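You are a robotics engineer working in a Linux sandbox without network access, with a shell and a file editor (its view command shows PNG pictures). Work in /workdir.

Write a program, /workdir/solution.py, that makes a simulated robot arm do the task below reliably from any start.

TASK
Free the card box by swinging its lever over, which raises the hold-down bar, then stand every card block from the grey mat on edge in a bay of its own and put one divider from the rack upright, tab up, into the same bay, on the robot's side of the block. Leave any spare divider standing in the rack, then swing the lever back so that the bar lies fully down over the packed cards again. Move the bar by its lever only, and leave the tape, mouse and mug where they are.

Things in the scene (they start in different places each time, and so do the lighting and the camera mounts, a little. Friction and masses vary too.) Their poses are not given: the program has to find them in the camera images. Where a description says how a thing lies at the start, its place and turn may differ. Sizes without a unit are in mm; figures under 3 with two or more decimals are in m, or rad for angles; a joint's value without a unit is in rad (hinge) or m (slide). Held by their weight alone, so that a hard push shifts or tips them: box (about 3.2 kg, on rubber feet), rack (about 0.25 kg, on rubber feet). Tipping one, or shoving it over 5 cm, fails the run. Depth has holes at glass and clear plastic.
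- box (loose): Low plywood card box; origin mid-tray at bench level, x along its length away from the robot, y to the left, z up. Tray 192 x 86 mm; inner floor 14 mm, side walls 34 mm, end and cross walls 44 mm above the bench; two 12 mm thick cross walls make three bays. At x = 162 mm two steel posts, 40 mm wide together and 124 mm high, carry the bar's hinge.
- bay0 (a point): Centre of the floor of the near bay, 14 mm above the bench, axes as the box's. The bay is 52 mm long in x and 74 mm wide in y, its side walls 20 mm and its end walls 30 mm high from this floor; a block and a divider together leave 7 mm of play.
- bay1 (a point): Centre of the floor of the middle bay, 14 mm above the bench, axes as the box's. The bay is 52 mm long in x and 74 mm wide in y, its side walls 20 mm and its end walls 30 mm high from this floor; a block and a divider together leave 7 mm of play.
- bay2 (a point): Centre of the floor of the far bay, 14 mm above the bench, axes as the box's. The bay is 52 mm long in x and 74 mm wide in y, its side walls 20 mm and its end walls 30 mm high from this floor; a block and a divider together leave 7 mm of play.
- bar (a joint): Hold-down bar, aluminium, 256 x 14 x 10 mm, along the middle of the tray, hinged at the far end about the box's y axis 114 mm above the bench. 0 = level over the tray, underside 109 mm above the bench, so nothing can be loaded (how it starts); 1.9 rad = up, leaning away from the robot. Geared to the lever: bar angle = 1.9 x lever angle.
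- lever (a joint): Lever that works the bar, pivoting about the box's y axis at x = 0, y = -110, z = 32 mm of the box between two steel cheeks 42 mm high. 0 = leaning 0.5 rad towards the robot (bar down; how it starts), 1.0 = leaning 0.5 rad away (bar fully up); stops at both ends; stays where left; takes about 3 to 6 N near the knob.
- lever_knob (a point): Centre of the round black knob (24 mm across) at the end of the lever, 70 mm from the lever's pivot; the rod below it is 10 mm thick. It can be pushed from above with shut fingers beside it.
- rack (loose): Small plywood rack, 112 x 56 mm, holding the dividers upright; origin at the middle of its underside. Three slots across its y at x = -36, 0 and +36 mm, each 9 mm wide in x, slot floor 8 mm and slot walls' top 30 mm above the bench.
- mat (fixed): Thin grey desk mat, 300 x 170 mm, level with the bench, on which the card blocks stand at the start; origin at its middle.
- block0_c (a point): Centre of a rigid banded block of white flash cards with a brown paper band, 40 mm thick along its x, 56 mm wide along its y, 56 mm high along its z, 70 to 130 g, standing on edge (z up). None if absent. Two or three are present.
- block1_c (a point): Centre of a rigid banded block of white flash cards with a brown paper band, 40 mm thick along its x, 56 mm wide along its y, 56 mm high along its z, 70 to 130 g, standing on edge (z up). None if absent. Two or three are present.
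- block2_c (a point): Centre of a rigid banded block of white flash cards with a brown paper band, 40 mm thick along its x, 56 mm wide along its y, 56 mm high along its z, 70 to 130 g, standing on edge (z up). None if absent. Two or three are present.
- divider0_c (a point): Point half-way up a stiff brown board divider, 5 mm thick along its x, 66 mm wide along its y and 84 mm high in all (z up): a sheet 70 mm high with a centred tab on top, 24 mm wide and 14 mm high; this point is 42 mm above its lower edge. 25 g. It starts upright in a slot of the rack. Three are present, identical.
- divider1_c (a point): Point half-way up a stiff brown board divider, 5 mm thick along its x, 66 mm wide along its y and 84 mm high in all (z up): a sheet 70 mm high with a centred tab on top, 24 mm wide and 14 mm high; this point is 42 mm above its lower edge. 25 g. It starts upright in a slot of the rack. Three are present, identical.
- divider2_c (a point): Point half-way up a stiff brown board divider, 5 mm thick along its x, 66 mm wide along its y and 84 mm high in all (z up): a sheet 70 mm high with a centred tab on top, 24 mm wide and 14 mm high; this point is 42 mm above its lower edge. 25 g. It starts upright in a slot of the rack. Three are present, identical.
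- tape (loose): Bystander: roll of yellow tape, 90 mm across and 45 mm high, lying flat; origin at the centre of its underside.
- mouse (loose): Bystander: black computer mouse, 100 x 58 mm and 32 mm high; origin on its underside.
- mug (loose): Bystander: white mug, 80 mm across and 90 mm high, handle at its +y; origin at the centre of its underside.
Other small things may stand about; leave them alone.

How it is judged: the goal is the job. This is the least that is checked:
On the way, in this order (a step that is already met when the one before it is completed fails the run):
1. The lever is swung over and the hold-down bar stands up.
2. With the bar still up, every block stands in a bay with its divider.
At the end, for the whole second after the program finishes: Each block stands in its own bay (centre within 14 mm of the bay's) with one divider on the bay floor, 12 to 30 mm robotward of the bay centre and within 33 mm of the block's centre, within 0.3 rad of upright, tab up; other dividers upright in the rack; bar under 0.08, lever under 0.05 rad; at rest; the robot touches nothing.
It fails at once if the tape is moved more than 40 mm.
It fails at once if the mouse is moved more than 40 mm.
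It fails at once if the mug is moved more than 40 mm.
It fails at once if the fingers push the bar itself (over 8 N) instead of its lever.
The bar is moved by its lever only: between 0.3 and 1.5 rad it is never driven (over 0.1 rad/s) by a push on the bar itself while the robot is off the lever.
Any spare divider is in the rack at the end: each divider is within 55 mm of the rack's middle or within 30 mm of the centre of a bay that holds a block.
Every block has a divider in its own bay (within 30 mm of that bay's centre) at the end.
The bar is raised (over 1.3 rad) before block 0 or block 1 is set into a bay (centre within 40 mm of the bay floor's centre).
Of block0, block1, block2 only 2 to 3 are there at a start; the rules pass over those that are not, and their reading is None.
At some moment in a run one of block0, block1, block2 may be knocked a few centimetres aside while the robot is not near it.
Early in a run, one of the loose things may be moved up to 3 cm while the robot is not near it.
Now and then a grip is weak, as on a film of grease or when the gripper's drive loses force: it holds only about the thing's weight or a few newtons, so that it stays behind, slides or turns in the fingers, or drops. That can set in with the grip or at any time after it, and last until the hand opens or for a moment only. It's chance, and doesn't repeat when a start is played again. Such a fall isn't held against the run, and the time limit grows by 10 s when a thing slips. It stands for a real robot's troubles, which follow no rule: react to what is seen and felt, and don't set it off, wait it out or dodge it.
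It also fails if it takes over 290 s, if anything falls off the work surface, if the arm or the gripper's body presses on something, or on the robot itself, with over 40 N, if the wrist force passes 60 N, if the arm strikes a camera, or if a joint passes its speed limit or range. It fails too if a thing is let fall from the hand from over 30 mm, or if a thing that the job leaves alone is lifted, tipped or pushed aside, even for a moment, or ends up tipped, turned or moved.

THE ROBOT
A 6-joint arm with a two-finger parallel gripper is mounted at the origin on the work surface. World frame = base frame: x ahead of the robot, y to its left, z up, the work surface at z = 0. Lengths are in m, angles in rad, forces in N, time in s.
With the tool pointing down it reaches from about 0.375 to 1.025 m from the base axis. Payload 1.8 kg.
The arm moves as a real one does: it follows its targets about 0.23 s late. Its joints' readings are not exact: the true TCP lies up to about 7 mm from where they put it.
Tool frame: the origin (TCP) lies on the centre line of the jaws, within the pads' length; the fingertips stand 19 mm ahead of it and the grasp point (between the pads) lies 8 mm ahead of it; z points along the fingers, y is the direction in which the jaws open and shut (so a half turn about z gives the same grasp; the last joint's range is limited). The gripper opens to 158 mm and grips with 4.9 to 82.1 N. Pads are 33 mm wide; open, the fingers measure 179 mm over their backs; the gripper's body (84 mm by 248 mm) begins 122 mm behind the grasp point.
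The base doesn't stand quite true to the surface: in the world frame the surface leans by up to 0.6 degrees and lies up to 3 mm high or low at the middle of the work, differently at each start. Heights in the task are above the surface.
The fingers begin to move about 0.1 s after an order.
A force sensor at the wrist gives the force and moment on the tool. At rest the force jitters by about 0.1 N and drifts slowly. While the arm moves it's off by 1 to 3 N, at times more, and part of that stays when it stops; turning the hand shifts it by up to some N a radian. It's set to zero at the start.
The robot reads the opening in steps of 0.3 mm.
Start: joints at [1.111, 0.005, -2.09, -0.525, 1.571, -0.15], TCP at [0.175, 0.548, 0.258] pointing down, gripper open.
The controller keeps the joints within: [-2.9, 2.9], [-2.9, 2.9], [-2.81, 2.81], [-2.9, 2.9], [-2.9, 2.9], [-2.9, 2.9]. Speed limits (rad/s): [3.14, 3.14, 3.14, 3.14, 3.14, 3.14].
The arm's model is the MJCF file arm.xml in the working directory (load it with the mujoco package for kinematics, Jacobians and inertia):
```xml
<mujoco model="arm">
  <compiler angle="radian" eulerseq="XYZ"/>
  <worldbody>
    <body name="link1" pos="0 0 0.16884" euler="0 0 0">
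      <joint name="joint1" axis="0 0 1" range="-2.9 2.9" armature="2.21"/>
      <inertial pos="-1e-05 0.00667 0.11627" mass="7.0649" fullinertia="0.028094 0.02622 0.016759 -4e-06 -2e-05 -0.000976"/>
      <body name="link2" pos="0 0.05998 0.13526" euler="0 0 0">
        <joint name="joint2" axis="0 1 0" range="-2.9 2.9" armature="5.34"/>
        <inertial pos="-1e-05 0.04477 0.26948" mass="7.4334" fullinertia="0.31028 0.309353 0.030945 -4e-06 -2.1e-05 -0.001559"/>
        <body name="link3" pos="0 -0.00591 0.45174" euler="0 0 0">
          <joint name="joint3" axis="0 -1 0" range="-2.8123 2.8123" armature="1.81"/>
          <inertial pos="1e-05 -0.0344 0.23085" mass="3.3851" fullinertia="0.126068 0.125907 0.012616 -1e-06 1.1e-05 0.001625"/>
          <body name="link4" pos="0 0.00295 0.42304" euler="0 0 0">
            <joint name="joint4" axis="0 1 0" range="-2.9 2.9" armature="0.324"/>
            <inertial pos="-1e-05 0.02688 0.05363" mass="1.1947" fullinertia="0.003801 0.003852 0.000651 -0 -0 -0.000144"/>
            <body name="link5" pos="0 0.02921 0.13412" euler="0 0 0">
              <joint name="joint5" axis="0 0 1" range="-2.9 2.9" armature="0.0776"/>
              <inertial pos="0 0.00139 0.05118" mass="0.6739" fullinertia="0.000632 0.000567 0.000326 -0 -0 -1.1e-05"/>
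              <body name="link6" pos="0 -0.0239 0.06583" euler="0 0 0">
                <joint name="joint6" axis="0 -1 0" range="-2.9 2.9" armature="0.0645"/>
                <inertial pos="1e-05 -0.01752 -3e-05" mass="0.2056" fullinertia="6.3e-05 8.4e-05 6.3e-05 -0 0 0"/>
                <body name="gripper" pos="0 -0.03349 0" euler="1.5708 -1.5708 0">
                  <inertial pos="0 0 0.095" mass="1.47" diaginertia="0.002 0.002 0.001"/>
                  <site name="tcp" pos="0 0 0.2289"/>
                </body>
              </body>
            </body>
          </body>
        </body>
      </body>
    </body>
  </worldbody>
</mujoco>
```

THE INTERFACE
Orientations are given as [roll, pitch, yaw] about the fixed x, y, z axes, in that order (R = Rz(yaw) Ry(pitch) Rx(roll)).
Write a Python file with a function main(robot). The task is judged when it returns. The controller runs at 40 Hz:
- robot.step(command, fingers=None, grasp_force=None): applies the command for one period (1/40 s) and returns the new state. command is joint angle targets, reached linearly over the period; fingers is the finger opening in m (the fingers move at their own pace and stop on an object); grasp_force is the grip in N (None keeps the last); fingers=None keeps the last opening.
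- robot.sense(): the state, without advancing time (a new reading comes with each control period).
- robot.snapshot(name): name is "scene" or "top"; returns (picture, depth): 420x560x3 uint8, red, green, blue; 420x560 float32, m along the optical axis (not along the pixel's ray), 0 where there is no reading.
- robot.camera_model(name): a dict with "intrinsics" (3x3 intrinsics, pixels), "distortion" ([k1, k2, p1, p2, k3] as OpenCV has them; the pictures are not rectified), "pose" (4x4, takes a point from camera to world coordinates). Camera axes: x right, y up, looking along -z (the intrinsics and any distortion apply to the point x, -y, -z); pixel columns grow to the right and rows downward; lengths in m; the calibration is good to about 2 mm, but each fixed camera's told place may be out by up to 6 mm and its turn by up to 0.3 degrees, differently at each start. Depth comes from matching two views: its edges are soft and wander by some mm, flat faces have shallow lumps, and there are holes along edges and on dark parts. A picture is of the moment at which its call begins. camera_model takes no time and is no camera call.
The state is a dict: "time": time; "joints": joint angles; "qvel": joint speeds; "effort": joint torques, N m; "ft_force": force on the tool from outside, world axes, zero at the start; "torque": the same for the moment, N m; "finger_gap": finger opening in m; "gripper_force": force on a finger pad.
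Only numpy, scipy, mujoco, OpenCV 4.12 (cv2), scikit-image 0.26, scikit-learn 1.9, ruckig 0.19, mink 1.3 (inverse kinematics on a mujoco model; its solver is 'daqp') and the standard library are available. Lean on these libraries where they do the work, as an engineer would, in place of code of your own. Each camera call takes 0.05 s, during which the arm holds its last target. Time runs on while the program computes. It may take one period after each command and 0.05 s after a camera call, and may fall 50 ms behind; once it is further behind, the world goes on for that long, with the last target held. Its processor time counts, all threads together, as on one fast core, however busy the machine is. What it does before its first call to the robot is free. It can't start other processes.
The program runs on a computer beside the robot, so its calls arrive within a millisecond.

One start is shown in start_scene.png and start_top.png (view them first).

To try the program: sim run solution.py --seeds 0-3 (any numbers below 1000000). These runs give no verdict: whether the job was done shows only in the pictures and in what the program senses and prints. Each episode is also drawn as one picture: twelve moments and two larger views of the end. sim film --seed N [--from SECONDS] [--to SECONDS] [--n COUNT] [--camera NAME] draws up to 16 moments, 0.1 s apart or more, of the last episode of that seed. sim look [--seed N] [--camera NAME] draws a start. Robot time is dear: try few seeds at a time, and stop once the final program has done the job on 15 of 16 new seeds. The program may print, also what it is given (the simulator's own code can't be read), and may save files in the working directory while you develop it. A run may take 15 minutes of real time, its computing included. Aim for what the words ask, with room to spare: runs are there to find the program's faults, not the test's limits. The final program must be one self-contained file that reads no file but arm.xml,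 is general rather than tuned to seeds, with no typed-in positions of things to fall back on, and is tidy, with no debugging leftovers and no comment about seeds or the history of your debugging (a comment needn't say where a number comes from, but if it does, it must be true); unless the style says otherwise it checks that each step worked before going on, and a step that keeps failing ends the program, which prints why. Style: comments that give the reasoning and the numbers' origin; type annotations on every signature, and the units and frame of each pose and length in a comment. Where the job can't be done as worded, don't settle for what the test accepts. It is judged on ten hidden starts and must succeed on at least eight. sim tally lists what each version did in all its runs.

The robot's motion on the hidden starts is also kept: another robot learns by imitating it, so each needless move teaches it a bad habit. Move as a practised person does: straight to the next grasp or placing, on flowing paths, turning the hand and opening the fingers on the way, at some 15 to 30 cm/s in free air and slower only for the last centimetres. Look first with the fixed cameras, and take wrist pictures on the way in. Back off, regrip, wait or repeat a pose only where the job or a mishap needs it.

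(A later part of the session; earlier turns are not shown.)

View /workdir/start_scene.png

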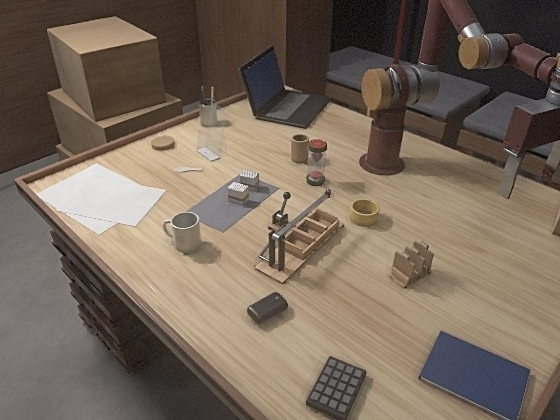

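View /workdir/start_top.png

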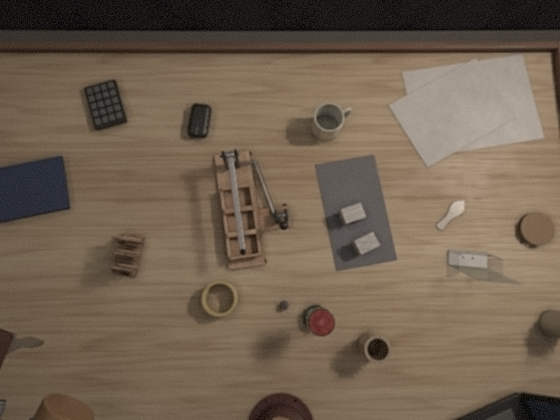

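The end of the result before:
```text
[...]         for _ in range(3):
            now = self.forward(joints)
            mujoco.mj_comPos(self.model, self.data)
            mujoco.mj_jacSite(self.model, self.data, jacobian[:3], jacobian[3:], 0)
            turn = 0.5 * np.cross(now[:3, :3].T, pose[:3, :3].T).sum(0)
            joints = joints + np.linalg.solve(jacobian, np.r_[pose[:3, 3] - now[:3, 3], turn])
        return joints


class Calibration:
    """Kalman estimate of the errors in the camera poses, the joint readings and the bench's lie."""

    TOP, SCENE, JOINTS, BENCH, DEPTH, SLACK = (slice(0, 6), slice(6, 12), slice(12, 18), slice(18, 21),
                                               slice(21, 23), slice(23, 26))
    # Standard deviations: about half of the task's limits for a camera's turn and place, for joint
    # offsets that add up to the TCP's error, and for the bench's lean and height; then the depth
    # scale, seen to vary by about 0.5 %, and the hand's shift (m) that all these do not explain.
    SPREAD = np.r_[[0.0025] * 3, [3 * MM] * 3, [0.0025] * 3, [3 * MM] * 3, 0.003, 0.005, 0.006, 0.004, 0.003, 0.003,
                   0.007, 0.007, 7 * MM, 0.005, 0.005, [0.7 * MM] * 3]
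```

```bash
cd /workdir && cat dev/p2.py | sed -n '/^class Thing/,$p'; cat dev/ov.py; cp solution.py dev/sol.py; cd dev; python -c "
from ov import loadrun
import numpy as np, cv2
from sol import *
d,S=loadrun('203')
np.set_printoptions(precision=3,suppress=True)
for f in d['fits']:
    if f['n'] in (1,2): print(round(f['t'],2),f['cam'],len(f['points']),f['p0'][:3,3],round(yaw_of(f['p0']),2),'->',f['p'][:3,3],round(yaw_of(f['p']),2))
print([(i,n,round(s['time'],2)) for i,(n,s,r) in enumerate(S)])
"
```

```text
class Thing:
    """An upright thing whose pose (bench) is followed from picture to picture."""

    def __init__(self, shape: Shape, pose: Array, band: tuple[float, float], turn: float) -> None:
        """band: the heights (m) that show it best; turn: about how well (rad) depth tells its yaw."""
        self.shape, self.pose, self.band, self.turn = shape, pose, band, turn
        self.edges: list[Edges] = []

    def score(self, views: Sequence[View]) -> float:
        """How well the depth agrees with the present pose, up to 1."""
        yaws = np.array([yaw_of(self.pose)])
        return search(views, self.shape, self.pose[:3, 3], (3 * MM, 3 * MM), yaws, self.band)[0][1]

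    def seek(self, views: Sequence[View], reach: float) -> tuple[Array, float]:
        """Best rough pose within reach (m) of the present one, and its score."""
        yaws = yaw_of(self.pose) + self.turn * np.arange(-2, 3)
        return search(views, self.shape, self.pose[:3, 3], (reach, reach), yaws, self.band)[0]

    def measure(self, views: Sequence[View], screens: Sequence[Screen] = (), rough: Array | None = None) -> None:
        """Fit the edges in new views, around the present pose and around another rough one, if given.

        Older views keep their say unless the new ones fit clearly better somewhere else.
        """
        self.refit()
        fits = []
        for start in [self.pose] if rough is None else [self.pose, rough]:
            edge_sets = [Edges(view, self.shape, start, screens) for view in views]
            fits.append((edge_sets, fit(edge_sets, start, {0: 7 * MM, 1: 7 * MM, 5: self.turn})))
        edge_sets, pose = max(fits, key=lambda pair: mean_support(*pair))
        margin = 0.06 + 2.5 / (sum(len(edges.points) for edges in edge_sets) + 1)  # a few edges fit anywhere
        if not self.edges or mean_support(edge_sets, pose) > mean_support(fits[0][0], self.pose) + margin:
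            self.pose, self.edges = pose, edge_sets
        else:
            self.edges = self.edges[:2] + self.edges[2:][-4:] + fits[0][0]
        self.refit()

    def refit(self) -> None:
        """Bring the pose in line with the latest calibration."""
        if self.edges:
            self.pose = fit(self.edges, self.pose, {0: 1.5 * MM, 1: 1.5 * MM, 5: self.turn / 5}, 3)


class Relief:
    """Height map (m) of what stands on the bench, on a grid in the bench frame."""

    CELL, CORNER, SIZE = 3 * MM, np.array([-0.1, -0.9]), (600, 440)  # rows run along y, columns along x

    def __init__(self, points: Array = np.zeros((0, 3)), things: Iterable[Screen] = ()) -> None:
        self.heights = np.zeros(self.SIZE, np.float32)
        np.maximum.at(self.heights, self.cells(points), points[:, 2])
        parts = [apply(pose, corners) for shape, pose in things for corners in shape.corners]
        layer = np.zeros_like(self.heights)
        for corners in sorted(parts, key=lambda corners: corners[:, 2].max()):
            outline = np.round((corners[:, :2] - self.CORNER) / self.CELL * 16).astype(np.int32)
            cv2.fillConvexPoly(layer, cv2.convexHull(outline), float(corners[:, 2].max()), shift=4)
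        self.heights = np.maximum(self.heights, layer)

    def cells(self, points: Array) -> tuple[Array, Array]:
        """Rows and columns under bench points."""
        index = np.rint((points[..., :2] - self.CORNER) / self.CELL).astype(int)
        return np.clip(index[..., 1], 0, self.SIZE[0] - 1), np.clip(index[..., 0], 0, self.SIZE[1] - 1)

    def grown(self, margin: float) -> Relief:
        """Widen everything by a margin (m), in place."""
        width = 2 * round(margin / self.CELL) + 1
        self.heights = cv2.dilate(self.heights, cv2.getStructuringElement(cv2.MORPH_ELLIPSE, (width, width)))
        return self

    def room(self, points: Array) -> Array:
        """Least height (m) above the relief within each set (the last but one axis) of bench points."""
        return (points[..., 2] - self.heights[self.cells(points)]).min(-1)


BOX_BAND, RACK_BAND, BLOCK_BAND = (26 * MM, 60 * MM), (40 * MM, 110 * MM), (34 * MM, 70 * MM)
PACKED_BAND = (56 * MM, 84 * MM)  # for a block in a bay
REACH_CENTRE, REACH = np.array([0.65, 0, 0]), (0.36, 0.6)  # m, bench: the area that the arm can work in


def knob_centre(lever: Any) -> Array:
    """Centre of the knob (box frame, m) at a lever angle (rad), or at each of several."""
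    lean = np.asarray(lever) - LEVER_LEAN
    return LEVER_PIVOT + LEVER_LENGTH * np.stack([np.sin(lean), 0 * lean, np.cos(lean)], -1)


def bar_line(angle: float) -> Array:
    """Points along the bar's middle (box frame, m) at a bar angle (rad)."""
    return BAR_HINGE + np.linspace(0, BAR_LENGTH, 87)[:, None] * (-np.cos(angle), 0, np.sin(angle))


@functools.lru_cache
def finger_shape(gap: float) -> Shape:
    """Both fingers in the tool frame at an opening (m)."""
    inner = gap / 2 / MM
    return Shape([cuboid(-16.5, 16.5, y, y + 10.5, -114, 19) for y in (inner, -inner - 10.5)], piece=50 * MM)


# The housing with the fingers' carriers, and the bracket seen on its -x side; tool frame.
HAND_BODY = Shape([cuboid(-25, 25, -124, 124, -229, -114), cuboid(-59, -25, -15, 15, -145, -114)], piece=60 * MM)


def outline(shape: Shape) -> Array:
    """Corners and points along the edges of a shape (n x 3, own frame, m)."""
    return np.vstack([shape.corners.reshape(-1, 3), shape.points.reshape(-1, 3)])


def leaning(slot: int, lean: float) -> Array:
    """Pose in the rack's frame of a divider that leans (rad, towards +x) about the middle of its slot's depth."""
    return planar(SLOT_X[slot], 0, SLOT_FLOOR) @ swung((0, lean, 0), (SLOT_WALL_TOP - SLOT_FLOOR) / 2)


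def over_block(pose: Array, height: float = BLOCK_HEIGHT) -> Array:
    """Bench points (1 x 9 x 3, m) at a height (m) over the footprint of a block at a pose, clear of its soft edges."""
    return apply(pose, [[(x, y, height) for x in (-10 * MM, 0, 10 * MM) for y in (-18 * MM, 0, 18 * MM)]])


def find_fallen(views: Sequence[View], shape: Shape, known: Relief, near: Array) -> Array | None:
    """Pose (bench) of a block or divider that has dropped near a point (m), however it lies.

    The top view (the first) shows patches that rise above the known relief. Each patch's largest
    plane is tried as each kind of face the thing has, and the pictures' edges pick the winner.
    """
    cloud = views[0].cloud()
    cloud = cloud[(np.linalg.norm(cloud[:, :2] - near[:2], axis=1) < 0.25) & (cloud[:, 2] < 0.15)]
    rise = known.room(cloud[:, None])
    cloud, rise = cloud[rise > DIVIDER_THICKNESS / 2], rise[rise > DIVIDER_THICKNESS / 2]
    mask = cv2.morphologyEx((Relief(cloud).heights > 0).astype(np.uint8), cv2.MORPH_CLOSE, np.ones((2, 2), np.uint8))
    mask = cv2.morphologyEx(mask, cv2.MORPH_OPEN, np.ones((5, 5), np.uint8))
    labels = cv2.connectedComponents(mask)[1][known.cells(cloud)]
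    bulk = np.bincount(labels, np.minimum(rise, 8 * MM) * (labels > 0), minlength=1)
    # The thing's pose in the frame of each kind of face (origin at its middle, z out of it).
    if shape is BLOCK:
        model = BANDED_BLOCK  # the band tells which way is up
        faces = [planar(0, 0, -BLOCK_HEIGHT), rigid((0, np.pi / 2, 0), (-BLOCK_HEIGHT / 2, 0, -BLOCK_THICKNESS / 2)),
                 rigid((np.pi / 2, 0, 0), (0, BLOCK_HEIGHT / 2, -BLOCK_WIDTH / 2))]
    else:
        model, faces = DIVIDER, [rigid((0, np.pi / 2, 0), (-38 * MM, 0, -DIVIDER_THICKNESS / 2))]
    best, best_support = None, 0.33  # a fallen divider was seen to get 0.4 or more
    for label in np.argsort(-bulk)[:3]:
        patch = cloud[labels == label]
        if label == 0 or len(patch) < 100:
            continue
        frame = main_plane(patch)
        for face in faces:
            laid = model.moved(face)
            lowest = laid.parts[:, 0, 2].min()
            level = frame[2, 2] == 1 and abs(frame[2, 3] + lowest) < 4 * MM
            if frame[2, 3] + lowest * frame[2, 2] < -4 * MM:  # it would reach into the bench
                continue
            for yaw in np.arange(0, 2 * np.pi, np.pi / 12):
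                start = (planar(*frame[:2, 3], -lowest) if level else frame) @ planar(0, 0, 0, yaw)
                edge_sets = [Edges(view, laid, start) for view in views]
                pose = fit(edge_sets, start, {0: 12 * MM, 1: 12 * MM, 5: 0.15})
                support = mean_support(edge_sets, pose)
                if support > best_support:
                    best, best_support = pose @ face, support
    return best


def divider_votes(views: Sequence[View], seat: Array, in_rack: bool) -> tuple[float, Array]:
    """Evidence for a divider in the plane of a seat (bench pose) in a slot or beside a block, and its rough pose.

    Points spread over the sheet vote for a pose where the depth shows a surface at them, and
    against it where a camera sees through them.
    """
    sheet = np.array([(0, y, z) for y in range(-28, 29, 8) for z in (35, 47, 58, 66)]
                     + [(0, y, 79) for y in (-7, 0, 7)]) * MM
    leans, rolls = ((-0.15, 0, 0.15), (0,)) if in_rack else ((-0.08, 0), (0, -0.3, 0.3, -0.6, 0.6))
    turns = [rigid((0, lean, 0)) @ swung((roll, 0, 0), 40 * MM) for lean in leans for roll in rolls]
    shifts = np.array([(0, y, z) for z in ((3,) if in_rack else (3, 11, 19)) for y in range(-36, 37, 6)]) * MM
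    local = np.array([apply(turn, sheet) for turn in turns])[:, None] + shifts[:, None]
    exposed = local[..., 2] > (30 * MM if in_rack else BLOCK_HEIGHT + 6 * MM)  # lower down, any surface would do
    votes = np.zeros(local.shape[:2])
    for view in views:
        behind = view.behind(apply(seat, local).reshape(-1, len(sheet), 3)).reshape(exposed.shape)
        behind = np.nan_to_num(behind, nan=-1)  # a hole says as little as something in front
        votes += (np.maximum(1 - (behind / (18 * MM)) ** 2, 0) * exposed - 0.7 * (behind > 30 * MM)).sum(2)
    return float(votes.max()), seat @ planar(0, shifts[votes.max(0).argmax(), 1], 0)


def find_stuck(views: Sequence[View], seat: Array, screens: Sequence[Screen]) -> Array | None:
    """Pose (bench) of the divider at a seat in a bay if it is stuck on a side wall; None if it stands properly."""
    wall_y, wall_z = BAY_WIDTH / 2, SIDE_WALL_TOP - BAY_FLOOR
    # Stuck, it has one lower corner on the floor and its lower edge on that wall's top.
    rolled = [rigid((side * roll, 0, 0), (0, side * (wall_y - wall_z / np.tan(roll)), 0))
              @ planar(0, side * DIVIDER_WIDTH / 2, 0) for side in (1, -1) for roll in (0.32, 0.38, 0.46, 0.56, 0.7)]
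    found = []
    for placings, leans in (([np.eye(4)], (0, -0.08, -0.16)), (rolled, (0, -0.1, -0.2, -0.3))):
        fits = []
        for placing, lean in itertools.product(placings, leans):
            start = seat @ swung((0, lean, 0), BAY_WALL_TOP - BAY_FLOOR) @ placing  # it may lean over the near wall
            edge_sets = [Edges(view, DIVIDER_TOP, start, screens) for view in views]
            pose = fit(edge_sets, start, {0: 3 * MM, 1: 3 * MM, 3: 0.04}, 5)
            fits.append((mean_support(edge_sets, pose), pose))
        found.append(max(fits, key=lambda pair: pair[0]))
    (proper, _), (stuck, pose) = found
    return pose if stuck > proper + 0.03 else None  # a stuck one was seen to lead by 0.07 or more


def find_in_hand(view: View, shape: Shape, pose: Array, tool: Array, screens: Sequence[Screen]) -> Array:
    """Pose (bench) of a load that may be turned or shifted a long way between the pads of a tool (bench pose)."""
    middle = planar(0, 0, shape.parts[:, 1, 2].max() / 2)
    centred = shape.moved(np.linalg.inv(middle))
    axis = int(abs(pose[:3, :3].T @ tool[:3, 1]).argmax())  # of the load, along the jaws
    best, best_support = pose, 0.0
    for turn in np.linspace(-0.3, 0.3, 5):
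        start = nudged(pose @ middle, [3 + axis], [turn])
        edges = Edges(view, centred, start, screens)
        seen = fit([edges], start, {1 - axis: 18 * MM, 2: 18 * MM, 3 + axis: 0.12}, 13)
        if (support := mean_support([edges], seen)) > best_support:
            best, best_support = seen @ np.linalg.inv(middle), support
    return best


def main_plane(points: Array) -> Array:
    """Frame (bench) in the middle of the largest plane among bench points, with z out of it, upwards."""
    triples = points[np.random.default_rng(0).integers(len(points), size=(150, 3))]
    normals = np.cross(triples[:, 1] - triples[:, 0], triples[:, 2] - triples[:, 0])
    normals /= np.linalg.norm(normals, axis=1, keepdims=True) + 1e-12
    on_plane = abs(((points - triples[:, :1]) * normals[:, None]).sum(2)) < 3 * MM
    inliers = points[on_plane[(on_plane.sum(1) * (abs(normals[:, 2]) > 0.3)).argmax()]]
    normal = np.linalg.svd(inliers - inliers.mean(0), full_matrices=False)[2][2]
    axis = np.cross((0, 0, 1), normal * np.sign(normal[2]))
    slope = np.arcsin(min(np.linalg.norm(axis), 1))
    # The depth's lumps tilt a small face by up to about 0.1 rad, so less than that counts as level.
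    return rigid(axis / np.sin(slope) * slope if slope > 0.12 else (0, 0, 0), inliers.mean(0))


import sys,glob,pickle; from p1 import *
# ov.py seed t0 t1 nparts(comma) 
def loadrun(s):
    d=pickle.load(open(f'runs/s{s}/log.pkl','rb')); return d,sum((pickle.load(open(f,'rb')) for f in sorted(glob.glob(f'runs/s{s}/shots*'))),[])
def tile(d,S,f,label=''):
    cam=Camera(f['cam'],d['cams'][f['cam']]); cam.pose=f['campose']; rgb=S[f['shot']][2][0]
    r=28 if f['n']<3 else 65; k=336/(2*r); c=cam.project(apply(f['p0'],[0,0,.035]))[0].astype(int)
    im=cv2.resize(cv2.copyMakeBorder(rgb,r,r,r,r,0)[c[1]:c[1]+2*r,c[0]:c[0]+2*r,::-1],(336,336),interpolation=cv2.INTER_CUBIC); im=cv2.convertScaleAbs(im,alpha=1.25)
    for P,col in ((f['p0'],(255,80,0)),(f['p'],(0,255,0))):
        for px,a in zip(cam.project(apply(P,f['points']))[0],f['across']):
            t=a[::-1]*(1,-1)*(1.2 if col[1]==255 else .4); g=lambda u:tuple(((u-c+r+.5)*k-.5).round().astype(int)); cv2.line(im,g(px-t),g(px+t),col,1)
    cv2.putText(im,f"{label} {f['t']:.2f}",(5,20),0,.6,(0,255,255),2); return im
def grid(out,n=6):
    out=out[:30]; out+=[0*out[0]]*(-len(out)%n); cv2.imwrite('pics/a.png',np.vstack([np.hstack(out[k:k+n]) for k in range(0,len(out),n)]))
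if __name__=='__main__':
    out=[]; a,b=map(float,sys.argv[2:4])
    for s in sys.argv[1].split(','):
        d,S=loadrun(s); out+=[tile(d,S,f,s) for f in d['fits'] if a<=f['t']<=b and f['n'] in map(int,sys.argv[4].split(','))]
    grid(out)
Traceback (most recent call last):
  File "<string>", line 5, in <module>
    d,S=loadrun('203')
        ~~~~~~~^^^^^^^
  File "/workdir/dev/ov.py", line 4, in loadrun
    d=pickle.load(open(f'runs/s{s}/log.pkl','rb')); return d,sum((pickle.load(open(f,'rb')) for f in sorted(glob.glob(f'runs/s{s}/shots*'))),[])
                  ~~~~^^^^^^^^^^^^^^^^^^^^^^^^^^^
FileNotFoundError: [Errno 2] No such file or directory: 'runs/s203/log.pkl'
```

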